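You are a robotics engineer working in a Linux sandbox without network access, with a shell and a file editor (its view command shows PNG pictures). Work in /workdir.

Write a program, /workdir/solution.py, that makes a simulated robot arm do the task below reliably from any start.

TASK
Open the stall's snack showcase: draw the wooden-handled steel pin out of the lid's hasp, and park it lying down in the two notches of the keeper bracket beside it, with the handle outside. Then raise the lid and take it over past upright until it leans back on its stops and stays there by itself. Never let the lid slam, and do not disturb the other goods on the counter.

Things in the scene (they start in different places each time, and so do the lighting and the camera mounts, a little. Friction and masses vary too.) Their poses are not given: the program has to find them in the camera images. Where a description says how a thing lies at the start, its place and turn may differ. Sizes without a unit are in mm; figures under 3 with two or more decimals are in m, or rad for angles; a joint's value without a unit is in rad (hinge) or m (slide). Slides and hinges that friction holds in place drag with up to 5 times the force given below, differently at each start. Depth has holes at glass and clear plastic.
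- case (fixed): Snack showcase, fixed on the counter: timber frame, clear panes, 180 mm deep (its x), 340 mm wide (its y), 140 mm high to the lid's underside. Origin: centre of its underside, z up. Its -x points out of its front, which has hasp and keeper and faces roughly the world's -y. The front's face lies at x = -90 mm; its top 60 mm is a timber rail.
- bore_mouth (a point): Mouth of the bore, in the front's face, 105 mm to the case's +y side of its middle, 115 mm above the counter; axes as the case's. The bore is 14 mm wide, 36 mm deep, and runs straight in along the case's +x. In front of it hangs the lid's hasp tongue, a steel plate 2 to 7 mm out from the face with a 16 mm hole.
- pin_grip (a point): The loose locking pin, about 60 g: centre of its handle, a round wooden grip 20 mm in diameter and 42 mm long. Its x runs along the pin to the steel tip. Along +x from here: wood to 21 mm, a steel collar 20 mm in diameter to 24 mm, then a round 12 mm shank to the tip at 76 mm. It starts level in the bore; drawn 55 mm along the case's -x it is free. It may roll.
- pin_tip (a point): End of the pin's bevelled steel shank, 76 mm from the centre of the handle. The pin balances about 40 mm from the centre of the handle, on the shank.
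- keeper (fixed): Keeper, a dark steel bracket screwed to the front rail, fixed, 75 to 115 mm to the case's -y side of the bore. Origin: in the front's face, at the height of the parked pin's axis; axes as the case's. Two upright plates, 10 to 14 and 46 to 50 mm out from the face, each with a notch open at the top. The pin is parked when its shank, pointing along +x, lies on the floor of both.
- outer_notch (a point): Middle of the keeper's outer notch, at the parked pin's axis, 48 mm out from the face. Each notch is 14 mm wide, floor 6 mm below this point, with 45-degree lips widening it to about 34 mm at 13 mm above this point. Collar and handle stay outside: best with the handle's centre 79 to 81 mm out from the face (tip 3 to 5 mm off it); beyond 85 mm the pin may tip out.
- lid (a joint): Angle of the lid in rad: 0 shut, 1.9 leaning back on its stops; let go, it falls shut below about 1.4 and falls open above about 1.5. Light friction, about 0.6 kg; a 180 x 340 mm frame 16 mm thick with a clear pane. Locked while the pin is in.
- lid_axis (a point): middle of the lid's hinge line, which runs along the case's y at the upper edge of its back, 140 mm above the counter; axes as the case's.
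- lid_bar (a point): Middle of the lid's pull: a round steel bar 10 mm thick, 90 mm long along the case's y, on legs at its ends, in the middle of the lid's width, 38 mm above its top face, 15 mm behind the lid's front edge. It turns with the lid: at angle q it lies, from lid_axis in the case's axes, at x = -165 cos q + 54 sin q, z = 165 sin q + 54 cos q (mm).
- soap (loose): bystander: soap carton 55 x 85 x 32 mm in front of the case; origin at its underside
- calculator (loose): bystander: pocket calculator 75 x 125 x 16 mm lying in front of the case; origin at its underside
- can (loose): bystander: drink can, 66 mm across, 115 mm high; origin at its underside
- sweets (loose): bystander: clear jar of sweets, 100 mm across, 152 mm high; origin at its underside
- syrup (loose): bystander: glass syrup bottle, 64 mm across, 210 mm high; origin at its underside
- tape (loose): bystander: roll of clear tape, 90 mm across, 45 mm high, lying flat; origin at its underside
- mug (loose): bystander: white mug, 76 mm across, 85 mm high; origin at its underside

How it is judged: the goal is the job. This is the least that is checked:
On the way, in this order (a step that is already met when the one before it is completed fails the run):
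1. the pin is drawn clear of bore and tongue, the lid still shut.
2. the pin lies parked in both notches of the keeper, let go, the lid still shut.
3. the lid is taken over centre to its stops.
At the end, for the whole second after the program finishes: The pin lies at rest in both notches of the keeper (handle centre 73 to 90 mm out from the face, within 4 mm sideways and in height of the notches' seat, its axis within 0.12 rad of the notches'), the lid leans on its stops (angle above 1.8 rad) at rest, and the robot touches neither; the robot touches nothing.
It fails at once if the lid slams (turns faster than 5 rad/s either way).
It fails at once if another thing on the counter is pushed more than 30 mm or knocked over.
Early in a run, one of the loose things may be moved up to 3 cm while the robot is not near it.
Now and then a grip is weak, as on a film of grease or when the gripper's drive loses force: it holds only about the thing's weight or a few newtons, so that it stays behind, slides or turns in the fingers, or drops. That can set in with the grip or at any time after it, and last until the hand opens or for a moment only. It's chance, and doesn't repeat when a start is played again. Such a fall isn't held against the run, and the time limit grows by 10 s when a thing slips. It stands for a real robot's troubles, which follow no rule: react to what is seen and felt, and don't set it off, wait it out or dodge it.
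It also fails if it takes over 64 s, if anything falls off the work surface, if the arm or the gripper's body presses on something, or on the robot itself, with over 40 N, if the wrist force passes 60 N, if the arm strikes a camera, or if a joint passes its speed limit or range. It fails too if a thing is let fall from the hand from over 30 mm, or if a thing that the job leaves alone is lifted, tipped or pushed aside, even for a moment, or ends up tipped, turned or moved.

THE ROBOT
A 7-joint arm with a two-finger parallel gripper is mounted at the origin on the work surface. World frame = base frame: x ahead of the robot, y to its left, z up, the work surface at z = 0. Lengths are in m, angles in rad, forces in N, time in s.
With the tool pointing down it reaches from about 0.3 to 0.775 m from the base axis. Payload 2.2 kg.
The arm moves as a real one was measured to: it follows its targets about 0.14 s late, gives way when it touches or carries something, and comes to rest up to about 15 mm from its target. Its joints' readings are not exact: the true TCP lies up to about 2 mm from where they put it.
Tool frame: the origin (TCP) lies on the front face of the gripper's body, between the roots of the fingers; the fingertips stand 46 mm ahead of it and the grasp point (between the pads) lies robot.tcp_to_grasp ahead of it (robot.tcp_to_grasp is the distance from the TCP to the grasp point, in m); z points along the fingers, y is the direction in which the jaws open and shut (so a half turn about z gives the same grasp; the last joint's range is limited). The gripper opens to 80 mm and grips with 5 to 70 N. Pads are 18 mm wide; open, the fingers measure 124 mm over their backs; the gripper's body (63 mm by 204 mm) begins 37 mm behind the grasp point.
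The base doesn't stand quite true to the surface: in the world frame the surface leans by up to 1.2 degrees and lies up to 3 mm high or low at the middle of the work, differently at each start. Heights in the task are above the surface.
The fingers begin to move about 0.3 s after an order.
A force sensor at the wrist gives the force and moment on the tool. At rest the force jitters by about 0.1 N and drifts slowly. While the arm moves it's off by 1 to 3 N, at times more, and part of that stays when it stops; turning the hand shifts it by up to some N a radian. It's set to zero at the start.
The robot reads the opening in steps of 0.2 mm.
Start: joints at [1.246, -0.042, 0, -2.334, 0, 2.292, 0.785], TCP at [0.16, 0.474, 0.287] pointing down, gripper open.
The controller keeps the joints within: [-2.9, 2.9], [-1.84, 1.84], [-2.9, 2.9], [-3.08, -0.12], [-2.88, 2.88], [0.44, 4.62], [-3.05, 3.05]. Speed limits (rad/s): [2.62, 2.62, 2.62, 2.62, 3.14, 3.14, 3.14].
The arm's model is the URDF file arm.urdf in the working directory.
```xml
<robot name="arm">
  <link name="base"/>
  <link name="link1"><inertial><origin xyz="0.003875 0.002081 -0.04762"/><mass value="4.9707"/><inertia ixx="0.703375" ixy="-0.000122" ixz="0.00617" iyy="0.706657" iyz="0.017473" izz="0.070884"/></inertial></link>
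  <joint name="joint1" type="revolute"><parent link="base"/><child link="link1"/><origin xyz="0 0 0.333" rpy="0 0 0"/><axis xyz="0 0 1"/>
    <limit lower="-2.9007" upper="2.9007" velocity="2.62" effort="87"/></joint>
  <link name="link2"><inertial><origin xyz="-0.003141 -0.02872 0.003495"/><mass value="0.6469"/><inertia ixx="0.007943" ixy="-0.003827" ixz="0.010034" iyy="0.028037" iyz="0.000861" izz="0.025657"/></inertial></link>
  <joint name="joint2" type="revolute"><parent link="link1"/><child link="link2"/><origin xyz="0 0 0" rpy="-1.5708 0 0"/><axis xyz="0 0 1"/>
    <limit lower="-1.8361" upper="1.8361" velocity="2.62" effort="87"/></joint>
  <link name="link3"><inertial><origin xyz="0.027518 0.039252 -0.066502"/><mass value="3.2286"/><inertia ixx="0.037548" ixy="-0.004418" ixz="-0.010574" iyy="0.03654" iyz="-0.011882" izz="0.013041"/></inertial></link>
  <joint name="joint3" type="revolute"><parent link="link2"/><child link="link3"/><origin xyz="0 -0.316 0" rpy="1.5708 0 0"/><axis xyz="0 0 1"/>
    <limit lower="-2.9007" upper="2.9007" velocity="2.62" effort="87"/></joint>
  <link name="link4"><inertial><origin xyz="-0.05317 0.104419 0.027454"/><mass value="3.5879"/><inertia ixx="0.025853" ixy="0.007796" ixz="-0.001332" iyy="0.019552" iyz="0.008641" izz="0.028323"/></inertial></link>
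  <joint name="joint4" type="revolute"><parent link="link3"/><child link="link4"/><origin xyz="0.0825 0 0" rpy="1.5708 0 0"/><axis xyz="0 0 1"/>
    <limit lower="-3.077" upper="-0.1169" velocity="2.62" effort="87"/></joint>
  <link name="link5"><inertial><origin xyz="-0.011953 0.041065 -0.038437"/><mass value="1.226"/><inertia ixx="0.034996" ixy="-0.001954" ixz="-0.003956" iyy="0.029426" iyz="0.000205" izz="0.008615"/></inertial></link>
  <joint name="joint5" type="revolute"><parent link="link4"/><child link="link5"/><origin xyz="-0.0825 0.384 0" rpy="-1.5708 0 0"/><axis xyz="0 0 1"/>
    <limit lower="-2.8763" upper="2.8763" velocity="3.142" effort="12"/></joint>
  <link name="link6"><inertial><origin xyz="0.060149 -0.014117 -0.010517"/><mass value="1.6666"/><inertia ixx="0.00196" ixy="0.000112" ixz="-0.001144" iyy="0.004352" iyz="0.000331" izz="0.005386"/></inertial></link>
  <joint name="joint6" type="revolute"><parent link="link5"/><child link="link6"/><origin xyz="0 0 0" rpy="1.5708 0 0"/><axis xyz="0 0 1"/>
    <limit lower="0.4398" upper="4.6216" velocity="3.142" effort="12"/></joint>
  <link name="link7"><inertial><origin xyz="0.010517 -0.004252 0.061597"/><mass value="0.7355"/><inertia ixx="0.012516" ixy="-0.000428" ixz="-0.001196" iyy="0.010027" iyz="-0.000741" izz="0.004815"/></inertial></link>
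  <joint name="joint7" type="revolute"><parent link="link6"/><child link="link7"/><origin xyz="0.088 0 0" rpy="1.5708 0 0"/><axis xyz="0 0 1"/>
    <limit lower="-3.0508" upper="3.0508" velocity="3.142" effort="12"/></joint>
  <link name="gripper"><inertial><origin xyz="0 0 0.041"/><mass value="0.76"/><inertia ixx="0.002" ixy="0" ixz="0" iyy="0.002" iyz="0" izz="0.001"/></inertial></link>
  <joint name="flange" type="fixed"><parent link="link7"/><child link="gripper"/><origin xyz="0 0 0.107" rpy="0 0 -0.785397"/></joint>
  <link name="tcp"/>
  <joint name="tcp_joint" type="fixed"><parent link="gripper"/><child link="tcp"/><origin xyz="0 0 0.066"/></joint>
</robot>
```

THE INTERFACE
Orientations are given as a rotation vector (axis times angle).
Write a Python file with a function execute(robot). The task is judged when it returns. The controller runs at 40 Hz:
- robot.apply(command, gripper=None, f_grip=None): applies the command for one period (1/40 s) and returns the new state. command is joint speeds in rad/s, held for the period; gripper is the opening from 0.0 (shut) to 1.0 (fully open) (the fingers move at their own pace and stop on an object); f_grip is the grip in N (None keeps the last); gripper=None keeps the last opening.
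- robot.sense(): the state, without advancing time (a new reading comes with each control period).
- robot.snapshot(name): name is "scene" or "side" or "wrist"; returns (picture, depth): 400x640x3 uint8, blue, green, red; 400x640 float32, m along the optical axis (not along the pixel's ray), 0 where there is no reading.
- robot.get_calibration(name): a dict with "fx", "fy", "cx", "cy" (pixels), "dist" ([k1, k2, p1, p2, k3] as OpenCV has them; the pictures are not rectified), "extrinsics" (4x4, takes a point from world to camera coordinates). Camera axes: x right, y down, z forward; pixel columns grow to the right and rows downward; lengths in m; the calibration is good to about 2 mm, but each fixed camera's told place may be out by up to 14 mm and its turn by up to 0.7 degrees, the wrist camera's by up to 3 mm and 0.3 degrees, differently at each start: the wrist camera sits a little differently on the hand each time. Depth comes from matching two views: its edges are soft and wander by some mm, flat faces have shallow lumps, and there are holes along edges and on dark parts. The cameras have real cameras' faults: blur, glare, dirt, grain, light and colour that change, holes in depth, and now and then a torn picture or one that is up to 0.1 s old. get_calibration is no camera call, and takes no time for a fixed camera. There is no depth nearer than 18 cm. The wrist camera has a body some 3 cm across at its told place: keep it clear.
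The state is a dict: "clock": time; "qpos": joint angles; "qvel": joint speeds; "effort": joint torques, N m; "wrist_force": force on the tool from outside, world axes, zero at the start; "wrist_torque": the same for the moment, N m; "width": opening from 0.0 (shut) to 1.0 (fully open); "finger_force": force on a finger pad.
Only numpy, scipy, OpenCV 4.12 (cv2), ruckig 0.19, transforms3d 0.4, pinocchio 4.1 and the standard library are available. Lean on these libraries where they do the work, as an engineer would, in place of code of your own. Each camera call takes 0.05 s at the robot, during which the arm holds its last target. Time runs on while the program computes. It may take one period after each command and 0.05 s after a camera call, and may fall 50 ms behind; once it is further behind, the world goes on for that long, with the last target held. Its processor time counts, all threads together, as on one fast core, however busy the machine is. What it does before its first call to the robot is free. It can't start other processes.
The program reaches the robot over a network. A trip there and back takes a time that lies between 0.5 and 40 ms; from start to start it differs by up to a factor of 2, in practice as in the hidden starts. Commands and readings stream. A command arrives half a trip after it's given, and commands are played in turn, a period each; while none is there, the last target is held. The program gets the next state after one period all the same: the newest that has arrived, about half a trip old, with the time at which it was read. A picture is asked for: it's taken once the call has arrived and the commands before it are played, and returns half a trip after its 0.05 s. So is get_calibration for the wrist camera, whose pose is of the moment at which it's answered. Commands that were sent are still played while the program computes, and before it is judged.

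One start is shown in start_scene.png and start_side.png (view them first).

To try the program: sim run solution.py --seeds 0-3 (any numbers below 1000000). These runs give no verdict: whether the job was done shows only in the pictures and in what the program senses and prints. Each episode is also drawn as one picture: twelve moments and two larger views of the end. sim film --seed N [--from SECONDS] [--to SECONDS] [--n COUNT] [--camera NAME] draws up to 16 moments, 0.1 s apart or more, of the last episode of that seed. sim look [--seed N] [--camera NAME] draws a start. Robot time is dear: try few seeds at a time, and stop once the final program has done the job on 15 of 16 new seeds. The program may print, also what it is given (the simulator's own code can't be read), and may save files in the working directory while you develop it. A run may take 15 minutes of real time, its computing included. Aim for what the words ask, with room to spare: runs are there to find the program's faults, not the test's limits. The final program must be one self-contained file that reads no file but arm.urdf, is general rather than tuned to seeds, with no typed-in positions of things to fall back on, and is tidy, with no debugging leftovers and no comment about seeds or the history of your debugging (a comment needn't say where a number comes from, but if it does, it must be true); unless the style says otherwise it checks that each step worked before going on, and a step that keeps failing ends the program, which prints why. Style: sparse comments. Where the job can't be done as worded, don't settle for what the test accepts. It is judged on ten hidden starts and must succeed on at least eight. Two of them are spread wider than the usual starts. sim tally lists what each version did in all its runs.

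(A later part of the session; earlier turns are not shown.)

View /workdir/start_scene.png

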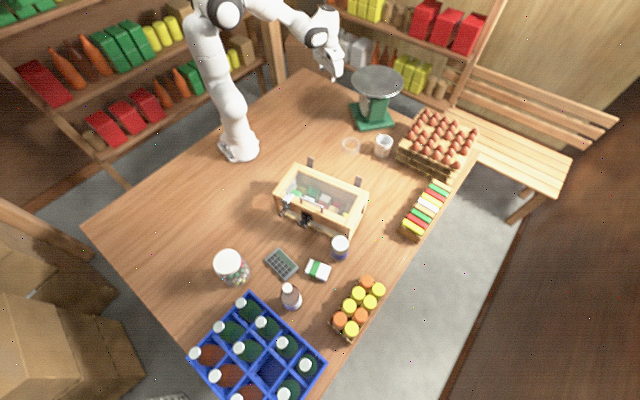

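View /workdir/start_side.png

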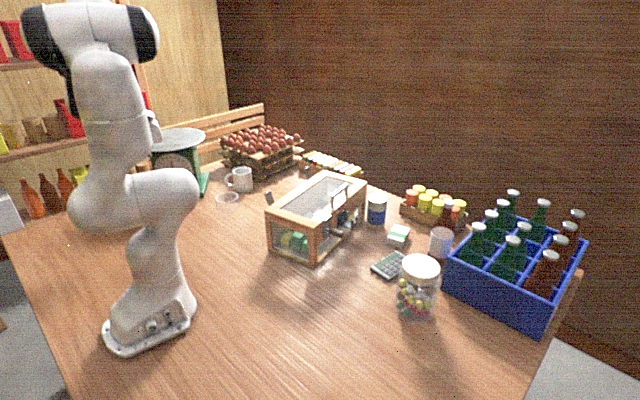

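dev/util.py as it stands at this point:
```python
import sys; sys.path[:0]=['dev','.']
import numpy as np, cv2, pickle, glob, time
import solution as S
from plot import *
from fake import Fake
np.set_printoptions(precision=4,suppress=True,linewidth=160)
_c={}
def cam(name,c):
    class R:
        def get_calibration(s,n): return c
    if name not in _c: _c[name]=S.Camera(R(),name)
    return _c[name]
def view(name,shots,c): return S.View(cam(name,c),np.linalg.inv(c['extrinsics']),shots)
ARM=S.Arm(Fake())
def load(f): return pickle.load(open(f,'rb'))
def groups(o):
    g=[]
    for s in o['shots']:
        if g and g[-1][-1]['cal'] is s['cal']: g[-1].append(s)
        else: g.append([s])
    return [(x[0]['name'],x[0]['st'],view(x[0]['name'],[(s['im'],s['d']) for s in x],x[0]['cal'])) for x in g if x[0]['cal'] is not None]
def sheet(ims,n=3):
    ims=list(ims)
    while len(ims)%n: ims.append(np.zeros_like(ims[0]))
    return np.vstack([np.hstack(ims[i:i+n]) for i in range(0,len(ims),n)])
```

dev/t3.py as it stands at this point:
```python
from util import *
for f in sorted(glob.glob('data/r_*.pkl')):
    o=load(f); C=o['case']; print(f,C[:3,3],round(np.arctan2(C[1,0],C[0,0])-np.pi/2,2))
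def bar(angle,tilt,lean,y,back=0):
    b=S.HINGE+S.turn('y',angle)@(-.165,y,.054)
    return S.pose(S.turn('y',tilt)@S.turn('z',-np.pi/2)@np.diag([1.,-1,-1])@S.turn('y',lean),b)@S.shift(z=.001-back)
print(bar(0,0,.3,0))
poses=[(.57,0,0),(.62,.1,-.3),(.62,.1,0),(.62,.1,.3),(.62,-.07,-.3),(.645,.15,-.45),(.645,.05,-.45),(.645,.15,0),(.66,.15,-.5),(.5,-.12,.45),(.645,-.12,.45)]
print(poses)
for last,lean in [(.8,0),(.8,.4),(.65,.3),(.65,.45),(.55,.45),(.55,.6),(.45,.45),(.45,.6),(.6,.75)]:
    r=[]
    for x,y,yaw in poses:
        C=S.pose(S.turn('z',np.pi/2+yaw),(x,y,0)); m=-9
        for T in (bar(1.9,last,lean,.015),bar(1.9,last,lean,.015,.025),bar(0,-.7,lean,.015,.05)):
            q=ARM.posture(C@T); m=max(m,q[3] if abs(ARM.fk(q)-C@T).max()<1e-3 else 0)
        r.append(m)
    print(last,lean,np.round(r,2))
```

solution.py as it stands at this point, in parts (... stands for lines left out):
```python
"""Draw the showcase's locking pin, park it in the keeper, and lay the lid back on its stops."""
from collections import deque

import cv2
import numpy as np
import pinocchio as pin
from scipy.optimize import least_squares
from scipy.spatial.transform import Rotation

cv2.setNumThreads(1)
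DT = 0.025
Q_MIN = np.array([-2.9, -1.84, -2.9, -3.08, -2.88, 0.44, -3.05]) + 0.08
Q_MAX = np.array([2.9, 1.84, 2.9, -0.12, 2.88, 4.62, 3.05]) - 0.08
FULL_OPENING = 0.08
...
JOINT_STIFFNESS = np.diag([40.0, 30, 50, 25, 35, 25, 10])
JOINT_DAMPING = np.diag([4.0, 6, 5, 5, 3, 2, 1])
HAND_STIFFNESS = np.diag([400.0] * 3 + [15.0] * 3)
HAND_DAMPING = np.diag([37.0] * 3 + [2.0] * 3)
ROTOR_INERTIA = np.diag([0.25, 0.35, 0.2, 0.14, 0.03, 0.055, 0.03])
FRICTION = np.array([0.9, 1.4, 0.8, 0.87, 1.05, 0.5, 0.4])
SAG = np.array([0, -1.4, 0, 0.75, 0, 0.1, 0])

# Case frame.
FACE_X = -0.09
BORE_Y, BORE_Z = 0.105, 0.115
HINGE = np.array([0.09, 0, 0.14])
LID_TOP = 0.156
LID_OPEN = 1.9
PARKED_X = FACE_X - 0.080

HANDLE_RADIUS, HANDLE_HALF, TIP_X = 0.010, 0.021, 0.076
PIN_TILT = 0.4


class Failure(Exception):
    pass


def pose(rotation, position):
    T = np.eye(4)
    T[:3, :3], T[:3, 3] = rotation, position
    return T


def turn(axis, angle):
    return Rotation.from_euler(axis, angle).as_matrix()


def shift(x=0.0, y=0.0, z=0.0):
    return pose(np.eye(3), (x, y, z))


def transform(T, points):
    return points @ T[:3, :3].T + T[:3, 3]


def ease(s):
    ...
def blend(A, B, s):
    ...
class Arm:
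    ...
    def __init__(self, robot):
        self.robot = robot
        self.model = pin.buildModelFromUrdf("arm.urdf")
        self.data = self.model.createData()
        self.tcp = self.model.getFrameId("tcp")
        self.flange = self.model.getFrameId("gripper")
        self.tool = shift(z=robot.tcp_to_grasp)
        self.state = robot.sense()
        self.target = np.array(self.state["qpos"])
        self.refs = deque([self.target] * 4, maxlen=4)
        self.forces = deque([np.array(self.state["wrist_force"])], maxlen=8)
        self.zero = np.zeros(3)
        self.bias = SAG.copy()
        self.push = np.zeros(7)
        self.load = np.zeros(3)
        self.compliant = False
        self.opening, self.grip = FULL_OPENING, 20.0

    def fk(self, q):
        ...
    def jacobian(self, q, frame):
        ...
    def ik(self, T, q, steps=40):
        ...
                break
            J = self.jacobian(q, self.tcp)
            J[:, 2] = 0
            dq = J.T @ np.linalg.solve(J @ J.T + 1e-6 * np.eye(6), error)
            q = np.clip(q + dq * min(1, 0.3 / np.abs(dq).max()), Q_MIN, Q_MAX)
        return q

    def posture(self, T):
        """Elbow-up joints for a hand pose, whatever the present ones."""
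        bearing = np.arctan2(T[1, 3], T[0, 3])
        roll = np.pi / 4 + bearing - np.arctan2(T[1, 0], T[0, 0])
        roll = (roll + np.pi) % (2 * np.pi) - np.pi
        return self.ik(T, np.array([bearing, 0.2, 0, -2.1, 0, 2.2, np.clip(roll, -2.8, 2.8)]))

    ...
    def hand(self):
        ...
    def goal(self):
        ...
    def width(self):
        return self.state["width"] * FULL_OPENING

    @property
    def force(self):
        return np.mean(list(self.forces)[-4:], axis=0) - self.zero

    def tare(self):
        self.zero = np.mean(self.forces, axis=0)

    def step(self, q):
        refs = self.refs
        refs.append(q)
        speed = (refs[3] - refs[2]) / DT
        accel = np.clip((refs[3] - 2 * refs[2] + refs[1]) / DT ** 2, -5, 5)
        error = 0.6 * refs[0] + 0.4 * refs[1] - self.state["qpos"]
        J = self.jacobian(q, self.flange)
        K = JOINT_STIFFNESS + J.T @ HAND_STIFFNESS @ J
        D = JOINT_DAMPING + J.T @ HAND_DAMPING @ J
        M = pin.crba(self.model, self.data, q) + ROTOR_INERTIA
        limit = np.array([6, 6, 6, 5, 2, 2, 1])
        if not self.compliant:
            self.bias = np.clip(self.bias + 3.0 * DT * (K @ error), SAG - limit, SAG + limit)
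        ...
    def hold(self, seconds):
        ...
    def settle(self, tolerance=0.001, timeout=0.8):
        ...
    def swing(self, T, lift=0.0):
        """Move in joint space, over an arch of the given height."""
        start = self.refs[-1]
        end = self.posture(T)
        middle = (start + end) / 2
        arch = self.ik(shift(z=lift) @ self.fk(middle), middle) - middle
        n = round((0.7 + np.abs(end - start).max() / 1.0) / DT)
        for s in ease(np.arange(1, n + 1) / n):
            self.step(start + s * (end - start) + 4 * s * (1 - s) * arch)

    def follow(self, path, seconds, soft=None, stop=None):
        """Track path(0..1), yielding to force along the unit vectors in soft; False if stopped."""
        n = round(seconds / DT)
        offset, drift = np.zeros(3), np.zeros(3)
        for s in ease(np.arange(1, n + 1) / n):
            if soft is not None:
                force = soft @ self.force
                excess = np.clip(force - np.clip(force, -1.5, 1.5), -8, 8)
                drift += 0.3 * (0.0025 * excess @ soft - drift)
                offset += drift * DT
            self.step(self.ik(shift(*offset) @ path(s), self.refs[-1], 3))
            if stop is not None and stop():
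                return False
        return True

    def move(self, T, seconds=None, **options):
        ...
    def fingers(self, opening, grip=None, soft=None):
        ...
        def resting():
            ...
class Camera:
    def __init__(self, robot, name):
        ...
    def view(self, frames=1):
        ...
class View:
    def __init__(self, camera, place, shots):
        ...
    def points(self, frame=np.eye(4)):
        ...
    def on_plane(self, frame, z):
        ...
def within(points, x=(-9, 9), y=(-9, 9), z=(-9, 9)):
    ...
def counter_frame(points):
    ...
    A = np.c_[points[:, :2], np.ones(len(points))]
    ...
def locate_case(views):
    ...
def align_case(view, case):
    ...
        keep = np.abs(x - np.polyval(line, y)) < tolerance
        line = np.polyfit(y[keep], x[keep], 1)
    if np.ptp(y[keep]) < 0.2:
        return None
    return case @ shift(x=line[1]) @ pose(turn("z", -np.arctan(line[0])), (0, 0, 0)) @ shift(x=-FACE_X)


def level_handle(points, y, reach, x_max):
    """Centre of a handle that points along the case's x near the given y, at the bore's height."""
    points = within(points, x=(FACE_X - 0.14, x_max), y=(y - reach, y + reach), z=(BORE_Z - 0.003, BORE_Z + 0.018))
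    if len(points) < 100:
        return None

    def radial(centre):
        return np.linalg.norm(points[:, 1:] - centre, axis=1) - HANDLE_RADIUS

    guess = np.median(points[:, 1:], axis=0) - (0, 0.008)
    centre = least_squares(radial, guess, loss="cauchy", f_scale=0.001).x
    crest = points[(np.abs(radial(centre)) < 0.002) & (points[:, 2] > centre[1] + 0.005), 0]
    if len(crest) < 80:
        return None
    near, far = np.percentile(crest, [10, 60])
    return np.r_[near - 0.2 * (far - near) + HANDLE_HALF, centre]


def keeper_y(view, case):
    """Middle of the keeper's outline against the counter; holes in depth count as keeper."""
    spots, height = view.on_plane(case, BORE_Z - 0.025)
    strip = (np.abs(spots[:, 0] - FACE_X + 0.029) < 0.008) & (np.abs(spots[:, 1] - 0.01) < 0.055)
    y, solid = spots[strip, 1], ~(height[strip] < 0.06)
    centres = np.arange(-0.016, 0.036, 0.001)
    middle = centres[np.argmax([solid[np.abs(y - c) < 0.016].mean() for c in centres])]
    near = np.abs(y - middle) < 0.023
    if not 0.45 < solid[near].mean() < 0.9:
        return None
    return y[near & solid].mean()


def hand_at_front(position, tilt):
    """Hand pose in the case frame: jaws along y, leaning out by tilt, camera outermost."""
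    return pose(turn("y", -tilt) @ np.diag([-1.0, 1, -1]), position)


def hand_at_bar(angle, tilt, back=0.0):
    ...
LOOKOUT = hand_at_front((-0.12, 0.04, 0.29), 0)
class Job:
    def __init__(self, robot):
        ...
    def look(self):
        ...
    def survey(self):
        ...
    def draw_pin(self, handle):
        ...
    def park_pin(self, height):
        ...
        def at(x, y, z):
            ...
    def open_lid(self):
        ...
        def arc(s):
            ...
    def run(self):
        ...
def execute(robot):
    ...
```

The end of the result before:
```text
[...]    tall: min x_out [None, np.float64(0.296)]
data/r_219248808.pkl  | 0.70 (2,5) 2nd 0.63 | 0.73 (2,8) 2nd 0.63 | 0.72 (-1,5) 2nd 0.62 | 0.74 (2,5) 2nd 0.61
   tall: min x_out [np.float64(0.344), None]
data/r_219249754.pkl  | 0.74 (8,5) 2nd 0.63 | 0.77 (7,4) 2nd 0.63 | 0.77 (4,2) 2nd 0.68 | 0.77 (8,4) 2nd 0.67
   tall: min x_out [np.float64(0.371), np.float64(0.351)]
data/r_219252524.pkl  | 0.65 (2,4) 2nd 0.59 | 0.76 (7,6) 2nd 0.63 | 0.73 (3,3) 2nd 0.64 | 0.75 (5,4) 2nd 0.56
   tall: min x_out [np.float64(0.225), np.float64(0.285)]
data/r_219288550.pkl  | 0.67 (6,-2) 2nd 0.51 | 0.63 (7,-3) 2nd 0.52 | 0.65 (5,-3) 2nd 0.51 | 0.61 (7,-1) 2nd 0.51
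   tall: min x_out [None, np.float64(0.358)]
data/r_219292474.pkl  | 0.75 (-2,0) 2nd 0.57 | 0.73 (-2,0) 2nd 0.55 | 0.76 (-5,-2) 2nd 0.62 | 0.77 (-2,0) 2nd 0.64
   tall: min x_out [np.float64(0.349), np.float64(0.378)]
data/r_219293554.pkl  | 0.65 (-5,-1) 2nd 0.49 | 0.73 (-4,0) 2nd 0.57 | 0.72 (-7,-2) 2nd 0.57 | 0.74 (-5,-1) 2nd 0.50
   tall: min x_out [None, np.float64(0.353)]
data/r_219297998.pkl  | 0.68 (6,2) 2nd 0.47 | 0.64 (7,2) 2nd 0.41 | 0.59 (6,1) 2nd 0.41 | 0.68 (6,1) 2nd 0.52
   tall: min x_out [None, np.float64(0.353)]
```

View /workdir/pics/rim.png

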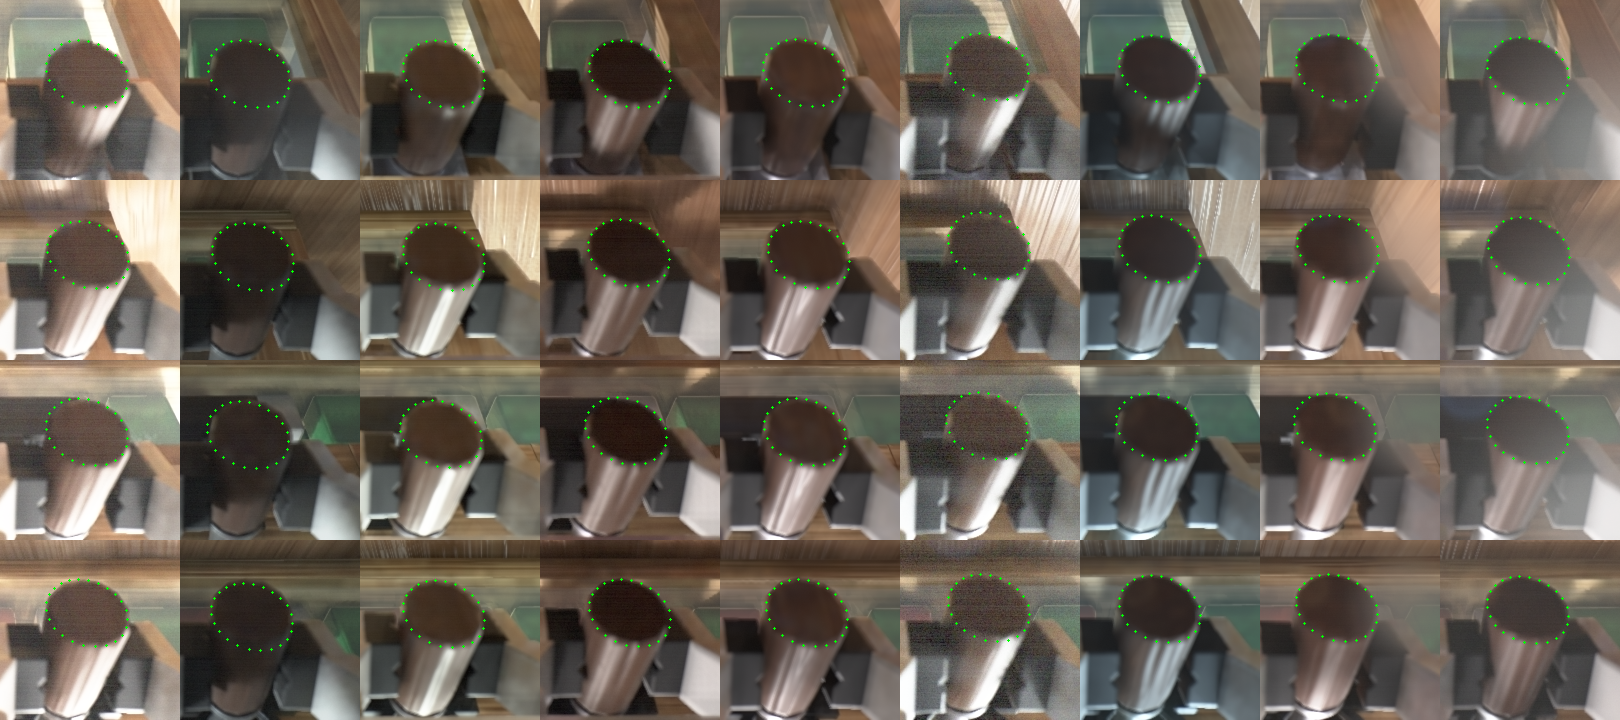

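```bash
cd /workdir; cp solution.py dev/v1_solution.py; python3 - <<'E'
s=open('solution.py').read()
head=s[:s.index('def level_handle')]
head=head.replace('''from collections import deque

''','''from collections import deque, namedtuple
from itertools import product

''')
a=head.index('# Case frame.'); b=head.index('def pose(')
head=head[:a]+'''# Case frame.
FACE_X = -0.09
BORE_Y, BORE_Z = 0.105, 0.115
HINGE = np.array([0.09, 0, 0.14])
LID_TOP = 0.156
LID_OPEN = 1.9
PARKED_X = FACE_X - 0.080

# Pin frame.
HANDLE_RADIUS, SHANK_RADIUS = 0.010, 0.006
BUTT_X, COLLAR_X, TIP_X = -0.021, 0.024, 0.076

PIN_TILT = 0.4
PIN_OPENING = 0.046
PIN_GRIP = 50.0

Sighting = namedtuple("Sighting", "place pose")


class Failure(Exception):
    """The job cannot go on."""


class Setback(Exception):
    """A step went wrong and may be tried again."""


'''+head[b:]
head=head.replace('''    def posture(self, T):
        """Elbow-up joints for a hand pose, whatever the present ones."""''','''    def posture(self, T):
        """Elbow-up joints for a hand pose, or None if it is out of reach."""''').replace('''        return self.ik(T, np.array([bearing, 0.2, 0, -2.1, 0, 2.2, np.clip(roll, -2.8, 2.8)]))
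''','''        q = self.ik(T, np.array([bearing, 0.2, 0, -2.1, 0, 2.2, np.clip(roll, -2.8, 2.8)]))
        return q if np.abs(self.fk(q) - T).max() < 0.001 and q[3] < -0.65 else None

    def wrist_joints(self, q):
        pin.forwardKinematics(self.model, self.data, q)
        return np.array([self.data.oMi[joint].translation for joint in (6, 7)])
''').replace('''        end = self.posture(T)
''','''        end = self.posture(T)
        if end is None:
            raise Failure("a pose is out of the arm's reach")
''').replace('''            self.step(self.ik(shift(*offset) @ path(s), self.refs[-1], 3))
''','''            q = self.ik(shift(*offset) @ path(s), self.refs[-1], 3)
            if np.abs(q - self.refs[-1]).max() > 2.2 * DT:
                raise Failure("a path leads out of the arm's reach")
            self.step(q)
''').replace('''    def tare(self):
        self.zero = np.mean(self.forces, axis=0)
''','''    def tare(self):
        self.hold(0.1)
        self.zero = np.mean(list(self.forces)[-5:], axis=0)

    def bumped(self):
        return np.linalg.norm(self.force) > 7

    def relax(self):
        """Stop pressing: aim for where the hand is."""
        self.move(self.hand, 0.3)
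''').replace("deque([np.array(self.state[\"wrist_force\"])], maxlen=8)","deque([np.array(self.state[\"wrist_force\"])], maxlen=5)").replace("np.mean(list(self.forces)[-5:], axis=0)","np.mean(self.forces, axis=0)")
tail=s[s.index('def keeper_y'):s.index('def hand_at_front')]
body='''def pin_pose(centre, yaw=0.0, pitch=0.0):
    return pose(pin.exp3(np.array([0, 0, yaw])) @ pin.exp3(np.array([0, pitch, 0])), centre)


def pin_distance(local):
    """Signed distance from the pin's surface, for points in its frame."""
    radius = np.hypot(local[:, 1], local[:, 2])
    parts = ((BUTT_X, COLLAR_X, HANDLE_RADIUS), (BUTT_X, TIP_X, SHANK_RADIUS))
    return np.min([np.max([start - local[:, 0], local[:, 0] - end, radius - r], axis=0)
                   for start, end, r in parts], axis=0)


def fit_pin(points, guess, level=False):
    """Fit the pin to the points near a guessed pose; None if they do not show its handle."""
    T = guess
    for reach in (0.009, 0.004):
        local = transform(np.linalg.inv(T), points)
        local = local[(pin_distance(local) < reach) & (local[:, 2] > -0.002)]
        if len(local) < 80:
            return None
        local = local[::len(local) // 800 + 1]

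        def misfit(p):
            moved = pin_pose((0, p[0], p[1]), *p[2:])
            return pin_distance((local - moved[:3, 3]) @ moved[:3, :3])

        p = least_squares(misfit, np.zeros(2 if level else 4), loss="cauchy", f_scale=0.001,
                          x_scale="jac", max_nfev=20).x
        T = T @ pin_pose((0, p[0], p[1]), *p[2:])
        local = within(transform(np.linalg.inv(T), points), x=(-0.04, 0.035), z=(0.0065, 0.013))
        crest = local[np.abs(np.hypot(local[:, 1], local[:, 2]) - HANDLE_RADIUS) < 0.002, 0]
        if len(crest) < 60:
            return None
        near, far = np.percentile(crest, [10, 60])
        T = T @ shift(x=near - 0.2 * (far - near) - BUTT_X)
    return T if 0.014 < far - near < 0.03 else None


def pin_at_front(points, y, reach, clear_of, level=False):
    """The pin, if its handle sticks out from the front near the given y."""
    points = within(points, x=(FACE_X - 0.14, FACE_X - 0.011), y=(y - reach, y + reach), z=(0.085, 0.145))
    handle = within(points, x=(FACE_X - 0.14, FACE_X - clear_of), z=(0.1, 0.14))
    if len(handle) < 100:
        return None
    guess = np.median(handle, axis=0) - (0, 0, 0.008)
    guess[0] = np.percentile(handle[:, 0], 3) - BUTT_X
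    return fit_pin(points, shift(*guess), level)


def pin_on_counter(points):
    """The pin, found as a narrow ridge on the counter or on something flat."""
    cell, corner, unknown = 0.002, np.array([-0.5, -0.4]), 1.0
    points = within(points, x=(-0.499, 0.099), y=(-0.399, 0.449), z=(-0.01, 0.06))
    points = points[(points[:, 0] < FACE_X - 0.003) | (np.abs(points[:, 1]) > 0.173)]
    index = tuple(((points[:, :2] - corner) / cell).astype(int).T)
    height = np.full((300, 425), unknown, np.float32)
    np.minimum.at(height, index, points[:, 2].astype(np.float32))
    ground = cv2.morphologyEx(height, cv2.MORPH_OPEN, np.ones((17, 17)))
    ridge = ((height < unknown) & (height - ground > 0.005)).astype(np.uint8)
    bare = (height < 0.004).astype(np.uint8)
    ridge = cv2.morphologyEx(cv2.morphologyEx(ridge, cv2.MORPH_CLOSE, np.ones((3, 3))), cv2.MORPH_OPEN, np.ones((3, 3)))
    count, labels, stats, _ = cv2.connectedComponentsWithStats(ridge)
    best, best_score = None, 0.3
    for label in range(1, count):
        if not 100 < stats[label, cv2.CC_STAT_AREA] < 1000:
            continue
        blob = points[(labels[index] == label) & (points[:, 2] > ground[index] + 0.005)]
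        middle = blob.mean(axis=0)
        nearby = points[np.linalg.norm(points - middle, axis=1) < 0.1]
        axis = np.linalg.svd(blob[:, :2] - middle[:2], full_matrices=False)[2][0]
        for direction in (axis, -axis):
            along = (blob[:, :2] - middle[:2]) @ direction
            butt = np.percentile(along, 2)
            top = np.percentile(blob[along < butt + 0.04, 2], 80)
            centre = np.r_[middle[:2] + (butt - BUTT_X) * direction, top - HANDLE_RADIUS]
            guess = pin_pose(centre, np.arctan2(direction[1], direction[0]), 0.06)
            T = fit_pin(nearby[nearby[:, 2] > 0.005], guess)
            if T is None:
                continue
            spine = transform(T, np.linspace((BUTT_X + 0.004, 0, 0), (TIP_X - 0.006, 0, 0), 30))
            cells = np.clip(((spine[:, :2] - corner) / cell).astype(int), 0, np.array(height.shape) - 1)
            explained = np.abs(pin_distance(transform(np.linalg.inv(T), blob))) < 0.002
            score = explained.mean() - 2 * bare[tuple(cells.T)].mean()
            if score > best_score:
                best, best_score = T, score
    return best


def handle_end(view, handle, reach=36):
    """How far, in pixels, the handle's dark end face lies from where the given pin pose puts it."""
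    angles = np.linspace(0, 2 * np.pi, 72, endpoint=False)
    rim = np.c_[np.full(72, BUTT_X), HANDLE_RADIUS * np.cos(angles), HANDLE_RADIUS * np.sin(angles)]
    rim = transform(np.linalg.inv(view.place) @ handle, rim)
    outline = cv2.projectPoints(rim, np.zeros(3), np.zeros(3), view.camera.matrix, view.camera.dist)[0][:, 0]
    normals = (np.roll(outline, -1, 0) - np.roll(outline, 1, 0))[:, ::-1] * (1, -1)
    normals /= np.linalg.norm(normals, axis=1, keepdims=True)
    normals *= np.sign(np.sum((outline - outline.mean(axis=0)) * normals))
    pad = 2 * reach
    grey = cv2.GaussianBlur(np.log(view.picture.mean(axis=2) + 10), (0, 0), 2)
    slope = np.dstack(np.gradient(np.pad(grey, pad, mode="edge"))[::-1])
    slope /= np.linalg.norm(slope, axis=2, keepdims=True) + 0.01
    corners = np.clip(outline.round().astype(int), (-reach, -reach), (639 + reach, 399 + reach)) + reach
    score = np.mean([slope[v:v + pad + 1, u:u + pad + 1] @ normal for (u, v), normal in zip(corners, normals)], axis=0)
    _, best, _, place = cv2.minMaxLoc(score)
    return np.array(place) - reach, best


def lid_is_open(view, case):
    """Whether the lid's frame is seen leaning on its stops."""
    lid = case @ pose(turn("y", LID_OPEN), HINGE)
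    frame = within(view.points(lid), x=(-0.19, -0.09), y=(-0.185, 0.185), z=(-0.025, 0.035))
    return len(frame) > 120


def box_points(low, high):
    axes = [np.linspace(a, b, int(np.ceil((b - a) / 0.011)) + 1) for a, b in zip(low, high)]
    points = np.stack(np.meshgrid(*axes), axis=-1).reshape(-1, 3)
    return points[(np.isclose(points, low) | np.isclose(points, high)).any(axis=1)]


class Surroundings:
    """What the hand must keep clear of, in the case frame."""

    CELL, CORNER = 0.005, np.array([-0.7, -0.6])

    def __init__(self, keeper, camera):
        self.boxes = np.array([
            [(FACE_X, -0.17, -1), (0.09, 0.17, LID_TOP)],
            [(FACE_X - 0.007, BORE_Y - 0.016, 0.09), (FACE_X, BORE_Y + 0.016, 0.16)],
            [(FACE_X - 0.05, keeper - 0.023, 0.085), (FACE_X, keeper + 0.023, 0.131)],
            [(-0.08, -0.05, LID_TOP), (-0.07, 0.05, 0.2)]])
        self.body = np.vstack([
            box_points((-0.0315, -0.102, -0.103), (0.0315, 0.102, -0.037)),
            box_points((-0.042, -0.042, -0.16), (0.042, 0.042, -0.103)),
            box_points(camera - 0.018, camera + 0.018)])
        self.tall = np.zeros((220, 240), np.float32)
        self.low = np.zeros_like(self.tall)

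    def cells(self, points):
        cells = ((points[:, :2] - self.CORNER) / self.CELL).astype(int)
        return tuple(np.clip(cells, 0, np.array(self.tall.shape) - 1).T)

    def heights(self, points, lowest, margin, least):
        """Height map of the loose things, from cells that have at least so many points."""
        points = within(points, x=(-0.69, 0.1), y=(-0.59, 0.59), z=(lowest, 0.26))
        x, y, z = points.T
        case = (x > FACE_X - 0.012 - margin) & (np.abs(y) < 0.176 + margin)
        fittings = (x > FACE_X - 0.11 - margin) & (np.abs(y - 0.045) < 0.09 + margin) & (z > 0.035)
        points = points[~case & ~fittings]
        height, count = np.zeros_like(self.tall), np.zeros_like(self.tall)
        np.maximum.at(height, self.cells(points), points[:, 2].astype(np.float32))
        np.add.at(count, self.cells(points), 1)
        height[cv2.boxFilter(count, -1, (3, 3), normalize=False) < least] = 0
        size = 2 * round(margin / self.CELL) + 1
        return cv2.dilate(height, cv2.getStructuringElement(cv2.MORPH_ELLIPSE, (size, size)))

    def note_tall(self, points):
        self.tall = np.maximum(self.tall, self.heights(points, 0.07, 0.025, 7))

    def note_low(self, points, sighting):
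        if sighting is not None:
            points = points[pin_distance(transform(np.linalg.inv(sighting.pose), points)) > 0.012]
        self.low = self.heights(points, 0.007, 0.005, 50)

    def clear(self, points, margin=0.005):
        inside = (points[:, None] > self.boxes[:, 0] - margin) & (points[:, None] < self.boxes[:, 1] + margin)
        height = np.maximum(self.tall, self.low)[self.cells(points)]
        return not inside.all(axis=2).any() and not ((height > 0) & (points[:, 2] < height + margin)).any()

    def hand_clear(self, T, opening):
        half = opening / 2
        finger = np.vstack([box_points((-0.009, half, -0.01), (0.009, half + 0.012, 0.009)),
                            box_points((-0.01, half, -0.037), (0.01, half + 0.022, -0.02))])
        body, fingers = transform(T, self.body), transform(T, np.vstack([finger, finger * (1, -1, 1)]))
        return body[:, 2].min() > 0.01 and self.clear(fingers, 0.002) and self.clear(body)


def hand_on_pin(tilt, position=(0, 0, 0)):
    """Hand pose with its jaws along y, leaning toward -x by tilt, the camera on that side."""
    return pose(turn("y", -tilt) @ np.diag([-1.0, 1, -1]), position)


def hand_on_bar(angle, slant, lean):
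    """Hand pose on the lid's bar: slant is toward the lid's front edge, lean along the bar."""
    lid = pose(turn("y", angle), HINGE)
    rotation = turn("y", -slant) @ turn("z", -np.pi / 2) @ np.diag([1.0, -1, -1]) @ turn("y", lean)
    return lid @ pose(rotation, (-0.165, 0.012, 0.054)) @ shift(z=0.002)


def lookout(x=-0.12, y=0.04):
    return hand_on_pin(0, (x, y, 0.29))


class Job:
    """Poses are in the case frame, except where they go to the arm."""

    def __init__(self, robot):
        self.arm = Arm(robot)
        self.fixed = [Camera(robot, "scene"), Camera(robot, "side")]
        self.wrist = Camera(robot, "wrist")
        self.case = self.keeper = self.around = None
        self.seat_z = BORE_Z
        self.grasp = self.end_in_picture = None
        self.search_from = lookout()

    @property
    def hand(self):
        return np.linalg.inv(self.case) @ self.arm.hand

    @property
    def goal(self):
        return np.linalg.inv(self.case) @ self.arm.goal

    @property
    def held(self):
        """The pin's pose if it has not moved in the fingers."""
        return self.hand @ np.linalg.inv(self.grasp)

    @property
    def force(self):
        return self.case[:3, :3].T @ self.arm.force

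    def axes(self, names):
        return self.case[:3, ["xyz".index(name) for name in names]].T

    def move(self, T, seconds=None, **options):
        return self.arm.move(self.case @ T, seconds, **options)

    def feasible(self, T, opening):
        if not self.around.hand_clear(T, opening):
            return False
        q = self.arm.posture(self.case @ T)
        if q is None:
            return False
        joints = transform(np.linalg.inv(self.case), self.arm.wrist_joints(q))
        return self.around.clear(np.vstack([box_points(joint - 0.05, joint + 0.05) for joint in joints]))

    def look(self):
        self.arm.settle(0.003, 0.4)
        self.arm.hold(0.15)
        return self.wrist.view(3)

    def survey(self):
        for _ in range(3):
            views = [camera.view() for camera in self.fixed]
            self.case = locate_case(views)
            if self.case is not None:
                break
        else:
            raise Failure("the case was not found")
        self.arm.swing(self.case @ lookout(), lift=0.07)
        for x, y in ((-0.12, 0.04), (-0.135, 0.03), (-0.11, 0.05)):
            if self.keeper is None and (x, y) != (-0.12, 0.04):
                self.move(lookout(x, y))
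            view = self.look()
            case = align_case(view, self.case)
            found = None if case is None else pin_at_front(view.points(case), BORE_Y, 0.035, 0.012, level=True)
            if found is None:
                continue
            self.case = case @ shift(y=found[1, 3] - BORE_Y)
            self.keeper = keeper_y(view, self.case)
            if self.keeper is not None:
                break
        else:
            raise Failure("the front, the pin or the keeper was not made out")
        found[1, 3] = BORE_Y
        self.seat_z = found[2, 3]
        self.around = Surroundings(self.keeper, (np.linalg.inv(self.arm.hand) @ view.place)[:3, 3])
        for fixed in views:
            self.around.note_tall(within(fixed.points(self.case), x=(-0.7, FACE_X), y=(-0.6, 0.35)))
        self.around.note_low(view.points(self.case), None)
        return Sighting("bore", found)

    def find_pin(self):
        arm = self.arm
        arm.opening = FULL_OPENING
        others = [lookout(-0.17, 0.17), lookout(-0.26, 0.1), lookout(-0.19, -0.08), lookout()]
        for viewpoint in [self.search_from] + others:
            self.travel(viewpoint)
            points = self.look().points(self.case)
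            searches = (("keeper", lambda: pin_at_front(points, self.keeper, 0.03, 0.056)),
                        ("bore", lambda: pin_at_front(points, BORE_Y, 0.025, 0.012)),
                        ("counter", lambda: pin_on_counter(points)))
            for place, search in searches:
                found = search()
                if found is not None:
                    self.search_from = lookout()
                    self.around.note_low(points, Sighting(place, found))
                    return Sighting(place, found)
        raise Failure("the pin is nowhere to be seen")

    def parked(self, sighting):
        x, y, z = sighting.pose[:3, 3] - (PARKED_X, self.keeper, self.seat_z)
        return (sighting.place == "keeper" and abs(x) < 0.0045 and abs(y) < 0.004 and abs(z) < 0.003
                and sighting.pose[0, 0] > np.cos(0.1))

    def travel(self, T, height=0.23):
        """Go to T; long or turning moves pass above everything."""
        start = self.goal
        angle = np.linalg.norm(pin.log3(start[:3, :3].T @ T[:3, :3]))
        steps = [blend(start, T, s) for s in np.linspace(0.15, 0.85, 8)]
        if angle < 0.9 and all(self.around.hand_clear(step, self.arm.opening) for step in steps):
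            self.move(T)
            return
        if start[2, 3] < height:
            self.move(shift(z=height - start[2, 3]) @ start)
        self.arm.swing(self.case @ shift(z=max(0, height - T[2, 3])) @ T)
        if T[2, 3] < height:
            self.move(T)

    def close_on(self, T, opening, widths):
        arm = self.arm
        arm.opening = opening
        self.travel(T @ shift(z=-0.05))
        arm.settle(0.003, 0.3)
        arm.tare()
        if not self.move(T, 1.0, stop=arm.bumped):
            arm.relax()
            self.let_go(opening)
            raise Setback("the hand met something on its way to the pin")
        arm.settle()
        arm.tare()
        arm.fingers(0, PIN_GRIP, soft=self.axes("xyz"))
        if not widths[0] < arm.width < widths[1] or arm.state["finger_force"] < PIN_GRIP / 2:
            self.let_go(opening)
            raise Setback("the fingers got no firm hold of the handle")

    def let_go(self, opening=PIN_OPENING):
        self.arm.fingers(opening)
        self.move(self.goal @ shift(z=-0.05))

    def end_offset(self):
        view = self.wrist.view()
        hand = self.arm.hand
        result = handle_end(view, hand @ np.linalg.inv(self.grasp))
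        print("   end", result, round(self.arm.state["clock"], 1))
        return result

    def unmoved(self, tolerance=9):
        """Whether the pin still sits in the fingers as it was gripped."""
        if self.dropped():
            return False
        for _ in range(3):
            offset, match = self.end_offset()
            if match > 0.25 and np.linalg.norm(offset - self.end_in_picture) < tolerance:
                return True
        return False

    def dropped(self):
        return self.arm.width < 0.008

    def grip_pin(self, found, T):
        self.close_on(T, PIN_OPENING, (0.016, 0.023))
        self.grasp = np.linalg.inv(found) @ T
        self.end_in_picture = np.median([self.end_offset()[0] for _ in range(3)], axis=0)

    def draw(self, found):
        """Pull the pin from the bore, with a look at the grip while the bore still carries it."""
        arm = self.arm
        self.grip_pin(found, found @ hand_on_pin(PIN_TILT))

        def pull(x):
            distance = max(0, self.held[0, 3] - x)
            free = self.move(shift(x=-distance) @ self.goal, 0.3 + 3.5 * np.sqrt(distance), soft=self.axes("yz"),
                             stop=lambda: self.dropped() or np.linalg.norm(arm.force) > 25)
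            if not free:
                arm.relax()
                self.let_go()
                raise Setback("the pin did not come with the hand")

        if found[0, 3] > FACE_X - 0.045:
            pull(FACE_X - 0.053)
            if not self.unmoved() or arm.state["finger_force"] < PIN_GRIP / 2:
                self.let_go()
                raise Setback("the pin slipped while it was drawn")
        pull(FACE_X - TIP_X - 0.03)

    def counter_grasps(self, found, tilts, skews, rolls, sides):
        """Hand poses on the handle of a lying pin, the plainest first."""
        yaw = np.arctan2(found[1, 0], found[0, 0])
        choices = sorted(product(tilts, skews, rolls, sides),
                         key=lambda c: abs(c[0] - 0.3) + 2 * abs(c[1]) + abs(c[2]))
        for tilt, skew, roll, side in choices:
            rise = 0.009 * np.cos(tilt) + 0.009 * abs(np.sin(tilt)) + 0.03 * abs(roll) - 0.007
            opening = PIN_OPENING + 0.04 * max(0, abs(skew) - 0.2)
            base = pose(turn("zyx"[::-1], (roll, 0, yaw + skew + side)), found[:3, 3] + (0, 0, rise))
            T = base @ hand_on_pin(tilt)
            if all(self.feasible(T @ shift(z=-back), opening) for back in (0, 0.025, 0.05)):
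                yield T, opening, skew

    def lift(self, found, place):
        """Pick the pin up from the keeper or the counter, ready for parking."""
        if place == "keeper":
            self.grip_pin(found, found @ hand_on_pin(PIN_TILT))
            self.move(shift(z=0.012) @ self.goal)
            return
        tip_out = FACE_X - 0.06 - transform(found, np.array([TIP_X, 0, 0]))[0]
        under_keeper = abs(found[1, 3] - self.keeper) < 0.11
        away = shift(x=min(0, tip_out, FACE_X - 0.085 - found[0, 3]) if under_keeper else 0, z=0.022)
        for T, _, skew in self.counter_grasps(found, (0.1, 0.3, 0.5), (0, -0.25, 0.25), (0, -0.2, 0.2), (0,)):
            if all(self.around.hand_clear(shift(z=z) @ away @ T, 0.02) for z in np.arange(0, 0.2, 0.03)):
                self.grip_pin(found @ pin_pose((0, 0, 0), skew), T)
                self.move(away @ self.goal, stop=self.dropped)
                return
        self.drag_clear(found)
        raise Setback("the pin had to be dragged into the open first")

    def drag_clear(self, found):
        """Slide a pin that lies too close to something to where it can be picked up."""
        tilts, skews = np.arange(-0.8, 0.81, 0.2), (0, -0.4, 0.4, -0.75, 0.75, -1.0, 1.0)
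        spots = [np.array([FACE_X - x, y, found[2, 3]]) for y in (0.2, 0.25, 0.14, found[1, 3]) for x in (0.15, 0.12, 0.18)]
        for T, opening, _ in self.counter_grasps(found, tilts, skews, (0,), (0, np.pi)):
            for spot in spots:
                way = spot - found[:3, 3]
                stages = [shift(x=way[0], z=0.002), shift(*way) @ shift(z=0.002)]
                steps = [blend(a, b, s) for a, b in zip([np.eye(4)] + stages, stages) for s in (0.33, 0.67, 1)]
                spine = transform(found, np.linspace((BUTT_X, 0, 0), (TIP_X, 0, 0), 8))
                if (np.linalg.norm(way) > 0.05 and all(self.around.clear(transform(step, spine), 0) for step in steps)
                        and all(self.feasible(step @ T, opening) for step in steps)):
                    self.close_on(T, opening, (0.01, 0.06))
                    start = self.goal
                    for stage in stages:
                        if not self.move(stage @ start, stop=self.dropped):
                            break
                    self.let_go(opening)
                    self.search_from = lookout(spot[0] + 0.06, spot[1])
                    return
        raise Failure("the pin lies where the hand cannot get at it")

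    def set_down(self):
        """Lay a pin that has turned in the fingers on the counter, trailing its tip."""
        arm = self.arm
        for y, x in product((0.17, 0.2, 0.23, 0.26, 0.14), (0.15, 0.125)):
            end = hand_on_pin(PIN_TILT, (FACE_X - x, y, 0.015))
            patch = box_points((FACE_X - x - 0.035, y - 0.045, 0), (FACE_X - 0.04, y + 0.045, 0.001))
            if self.around.clear(patch) and self.feasible(end, PIN_OPENING):
                break
        else:
            raise Failure("there is no clear spot to lay the pin down")
        start = hand_on_pin(PIN_TILT + 0.3, (FACE_X - x + 0.075, y, 0.11))
        carried = (self.move(shift(x=min(0, FACE_X - 0.135 - self.goal[0, 3])) @ self.goal, stop=self.dropped)
                   and self.move(start, stop=self.dropped))

        def arc(s):
            T = blend(start, end, s)
            T[0, 3] = start[0, 3] - 0.075 * np.sin(s * np.pi / 2)
            return self.case @ T

        def ease_grip():
            if self.force[2] > 3:
                arm.grip = 6
            return self.dropped()

        if carried:
            arm.settle(0.003, 0.3)
            arm.tare()
            arm.follow(arc, 2.4, soft=self.axes("z") * 0.6, stop=ease_grip)
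            if self.hand[2, 3] > 0.02 and not self.dropped():
                self.move(shift(x=-0.02) @ end, 1.5, soft=self.axes("z") * 0.4, stop=ease_grip)
            self.search_from = lookout(FACE_X - x + 0.08, y)
        self.let_go()

    def seat(self):
        """Slide the shank into the notches, feel for their floor and for the face, and let go."""
        arm = self.arm

        def at(x, rise):
            return shift(x, self.keeper, self.seat_z + rise) @ upright

        roll = np.arctan2(self.grasp[2, 1], self.grasp[1, 1])
        upright = pose(turn("x", -roll), (0, 0, 0)) @ self.grasp
        standoff, rise = FACE_X - 0.134, 0.012
        if not self.around.hand_clear(at(standoff, rise), 0.02):
            standoff, rise = FACE_X - 0.1, 0.03
        if self.goal[2, 3] < 0.08:
            self.travel(at(standoff, rise), 0.2)
        else:
            start, end = self.goal, at(standoff, rise)

            def curve(s):
                T = blend(start, end, s)
                T[[0, 2], 3] = blend(start, end, 1 - (1 - s) ** 3)[[0, 2], 3]
                return self.case @ T

            arm.follow(curve, 1.1, stop=self.dropped)
        arm.settle(0.002, 0.3)
        arm.tare()
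        if not self.unmoved():
            return False
        if not self.move(at(PARKED_X - 0.004, rise), 1.0, stop=lambda: self.dropped() or self.force[0] < -4):
            return False
        self.move(at(PARKED_X - 0.004, -0.004), 1.1, soft=self.axes("yz"))
        arm.hold(0.1)
        floor = self.force[2] > 1.5 and abs(self.held[2, 3] - self.seat_z) < 0.004
        print("   seat", self.held[:3, 3], self.force)
        arm.tare()
        face = not self.move(shift(x=0.012) @ self.goal, 1.3, soft=self.axes("y"), stop=lambda: self.force[0] < -3.5)
        print("   face", face, self.held[:3, 3], self.force)
        face = face and self.held[0, 3] > PARKED_X - 0.004
        if not (floor and face or self.unmoved(16)):
            arm.relax()
            self.move(shift(z=0.012) @ self.goal)
            return False
        back = 0.003 if face else max(0, self.held[0, 3] - PARKED_X)
        self.move(shift(x=-back) @ self.hand, 0.5)
        arm.settle(0.0007, 0.4)
        print("   release", self.held[:3, 3], self.force)
        self.let_go()
        return True

    def park_pin(self, sighting):
        for _ in range(6):
            try:
                if sighting.place == "bore":
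                    self.draw(sighting.pose)
                else:
                    self.lift(sighting.pose, sighting.place)
                if not self.seat():
                    if not self.dropped():
                        self.set_down()
                    raise Setback("the pin did not stay as it was gripped")
            except Setback as reason:
                print(f"{self.arm.state['clock']:.1f} s: {reason}")
            sighting = self.find_pin()
            print("   ", sighting.place, sighting.pose[:3, 3], sighting.pose[:3, 0], self.keeper, self.seat_z)
            if self.parked(sighting):
                return
        raise Failure("the pin could not be parked")

    def plan_lid(self):
        """Hand pose by lid angle. The jaws close nearly along the bar's travel, so they carry the lid."""
        first = 0.75
        for last, lean in ((1.25, 0.3), (1.25, 0.45), (1.4, 0.45), (1.4, 0.58), (1.5, 0.5)):
            def grip(angle, last=last, lean=lean):
                return hand_on_bar(angle, first + (last - first) * np.tanh(angle / (last - first)), lean)

            poses = [grip(0) @ shift(z=-0.05), grip(0), grip(1), grip(LID_OPEN + 0.02) @ shift(z=-0.03)]
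            postures = [self.arm.posture(self.case @ T) for T in poses]
            if all(q is not None for q in postures):
                plan = grip
                if postures[-1][3] < -1.1:
                    return plan
                fallback = plan
        try:
            return fallback
        except UnboundLocalError:
            raise Failure("the lid's stops are out of the arm's reach")

    def raise_lid(self, grip):
        arm = self.arm
        angle = 0.0

        def arc(start, end):
            def path(s):
                nonlocal angle
                angle = start + s * (end - start)
                tangent = self.case[:3, :3] @ turn("y", angle) @ (0.31, 0, 0.95)
                arm.load = tangent * 3.0 * np.cos(angle + 0.12) * min(1, angle / 0.02)
                return self.case @ grip(angle)
            return path

        def trouble():
            return arm.width < 0.004 or np.linalg.norm(arm.force) > 25

        arm.opening = 0.04
        self.move(shift(z=max(0, 0.26 - self.goal[2, 3])) @ self.goal, DT if self.goal[2, 3] > 0.26 else None)
        arm.swing(self.case @ grip(0) @ shift(z=-0.05), lift=0.01)
        arm.settle(0.003, 0.3)
        arm.tare()
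        done = self.move(grip(0), 1.0, stop=arm.bumped)
        arm.settle()
        arm.compliant = True
        if done:
            arm.fingers(0, 30)
            done = 0.007 < arm.width < 0.013 and arm.state["finger_force"] > 15
        if done:
            done = arm.follow(arc(0, LID_OPEN + 0.01), 5.5, stop=trouble)
            if not done and arm.width >= 0.004:
                arm.follow(arc(angle, 0), 1 + 2.5 * angle)
        arm.load = np.zeros(3)
        arm.hold(0.2)
        print("   lid", done, arm.width, self.force, self.hand[:3, 3] - self.goal[:3, 3], arm.refs[-1])
        arm.fingers(0.032)
        arm.compliant = False
        back = 0.06 if arm.posture(arm.goal @ shift(z=-0.07)) is not None else 0.03
        self.move(self.goal @ shift(z=-back))
        arm.settle(0.003, 0.3)

    def open_lid(self):
        grip = self.plan_lid()
        for _ in range(3):
            self.raise_lid(grip)
            if any(lid_is_open(camera.view(), self.case) for camera in 2 * self.fixed):
                return
            print(f"{self.arm.state['clock']:.1f} s: the lid is not on its stops")
        raise Failure("the lid could not be opened")

    def run(self):
        self.park_pin(self.survey())
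        self.open_lid()
        print("Done: the pin is parked and the lid leans on its stops.")


def execute(robot):
    try:
        Job(robot).run()
    except Failure as reason:
        print(f"Stopped: {reason}")
'''
body=body.replace('turn("zyx"[::-1], (roll','turn("xyz", (roll')
open('solution.py','w').write(head+tail+body)
E
cat > dev/t5.py <<'E'
from util import *
for f in sorted(glob.glob('data/r_*.pkl')):
    o=load(f); g=groups(o); C=o['case']; txt=''
    for n,st,v in g[4:8]:
        p,b=S.handle_end(v,ARM.fk(st['qpos'])@np.linalg.inv(S.hand_on_pin(.4))); txt+=' | %.2f %s'%(b,p)
    print(f,txt)
    t=time.time(); P=g[2][2].points(C); T=S.pin_at_front(P,.105,.035,.012,True); T2=S.pin_at_front(P,.105,.025,.012); print('  bore',T[:3,3],T2[:3,3],T2[:3,0],S.pin_at_front(P,o['keeper'],.03,.056),S.pin_on_counter(P),round(time.time()-t,2))
    P=g[8][2].points(C); T=S.pin_at_front(P,o['keeper'],.03,.056); print('  keep',T[:3,3]-(0,o['keeper'],0),T[:3,0],S.pin_at_front(P,.105,.025,.012))
    lid=C@S.pose(S.turn('y',1.9),S.HINGE)
    print('  lid',[len(S.within(v.points(lid), x=(-0.19, -0.09), y=(-0.185, 0.185), z=(-0.025, 0.035))) for n,st,v in g[:2]+g[-2:]])
E
python3 dev/t5.py
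```

```text
data/r_219107314.pkl  | 0.71 [4 5] | 0.67 [5 6] | 0.67 [4 2] | 0.74 [4 5]
  bore [-0.1234  0.105   0.1134] [-0.1233  0.105   0.1134] [0.9998 0.0169 0.0074] None None 0.17
  keep [-0.1686 -0.0006  0.1128] [ 0.9999 -0.0105  0.0036] None
  lid [0, 0, 848, 918]
data/r_219111016.pkl  | 0.45 [-29 -28] | 0.45 [16 36] | 0.42 [15 36] | 0.48 [-9  3]
  bore [-0.1237  0.105   0.1131] [-0.1237  0.105   0.1131] [ 1.     -0.0054  0.0032] None None 0.15
  keep [-0.1682 -0.0021  0.1123] [0.9989 0.0456 0.0061] None
  lid [0, 0, 911, 781]
data/r_219248808.pkl  | 0.47 [0 4] | 0.56 [8 9] | 0.61 [-5  2] | 0.54 [-6  4]
  bore [-0.1218  0.105   0.1136] [-0.1219  0.105   0.1136] [ 1.      0.0043 -0.0047] None None 0.07
  keep [-0.1686 -0.001   0.1127] [ 1.     -0.0001  0.0028] None
  lid [0, 0, 898, 840]
data/r_219249754.pkl  | 0.69 [6 2] | 0.70 [5 3] | 0.59 [8 5] | 0.69 [5 3]
  bore [-0.1255  0.1051  0.114 ] [-0.1256  0.1051  0.114 ] [ 0.9998  0.0192 -0.0011] None None 0.14
  keep [-0.1692  0.0008  0.1133] [ 0.9996 -0.027   0.0051] None
  lid [0, 0, 907, 861]
data/r_219252524.pkl  | 0.53 [5 3] | 0.70 [3 5] | 0.59 [-2  0] | 0.70 [3 3]
  bore [-0.1222  0.1049  0.1138] [-0.1223  0.1049  0.1138] [ 1.      0.0067 -0.0034] None [[-0.7361  0.6768  0.0098 -0.2221]
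 [-0.6767 -0.7361  0.0113 -0.1315]
 [ 0.0149  0.0017  0.9999  0.0229]
 [ 0.      0.      0.      1.    ]] 0.15
  keep [-0.1701 -0.0007  0.1131] [ 0.9999 -0.0094  0.0061] None
  lid [0, 0, 926, 927]
data/r_219288550.pkl  | 0.59 [ 6 -2] | 0.50 [ 6 -9] | 0.46 [ 2 -4] | 0.57 [ 5 -1]
  bore [-0.1222  0.105   0.1134] [-0.1223  0.1049  0.1134] [0.9999 0.0118 0.0047] None None 0.08
  keep [-0.1694  0.      0.1129] [ 0.9998 -0.0187  0.0023] None
  lid [0, 0, 945, 746]
data/r_219292474.pkl  | 0.65 [-3 -1] | 0.66 [-3  0] | 0.64 [-7 -3] | 0.72 [-5 -1]
  bore [-0.1221  0.105   0.1134] [-0.1221  0.105   0.1134] [ 0.9999  0.0123 -0.0015] None None 0.08
  keep [-0.1685 -0.0006  0.1126] [ 1.     -0.0019  0.0061] None
  lid [0, 0, 972, 724]
data/r_219293554.pkl  | 0.65 [-7 -2] | 0.69 [-6 -1] | 0.67 [-7 -3] | 0.71 [-7 -1]
  bore [-0.1247  0.105   0.1131] [-0.1247  0.105   0.1131] [ 0.9999  0.0097 -0.0053] None None 0.07
  keep [-0.1686 -0.0002  0.1123] [0.9999 0.0112 0.0024] None
  lid [0, 0, 911, 829]
data/r_219297998.pkl  | 0.69 [6 1] | 0.66 [7 2] | 0.60 [7 1] | 0.66 [6 1]
  bore [-0.1248  0.105   0.1132] [-0.1249  0.105   0.1132] [ 0.9999  0.001  -0.0106] None None 0.13
  keep [-0.1684  0.0013  0.1126] [ 0.9995 -0.0309  0.0049] None
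  lid [0, 0, 955, 691]
```

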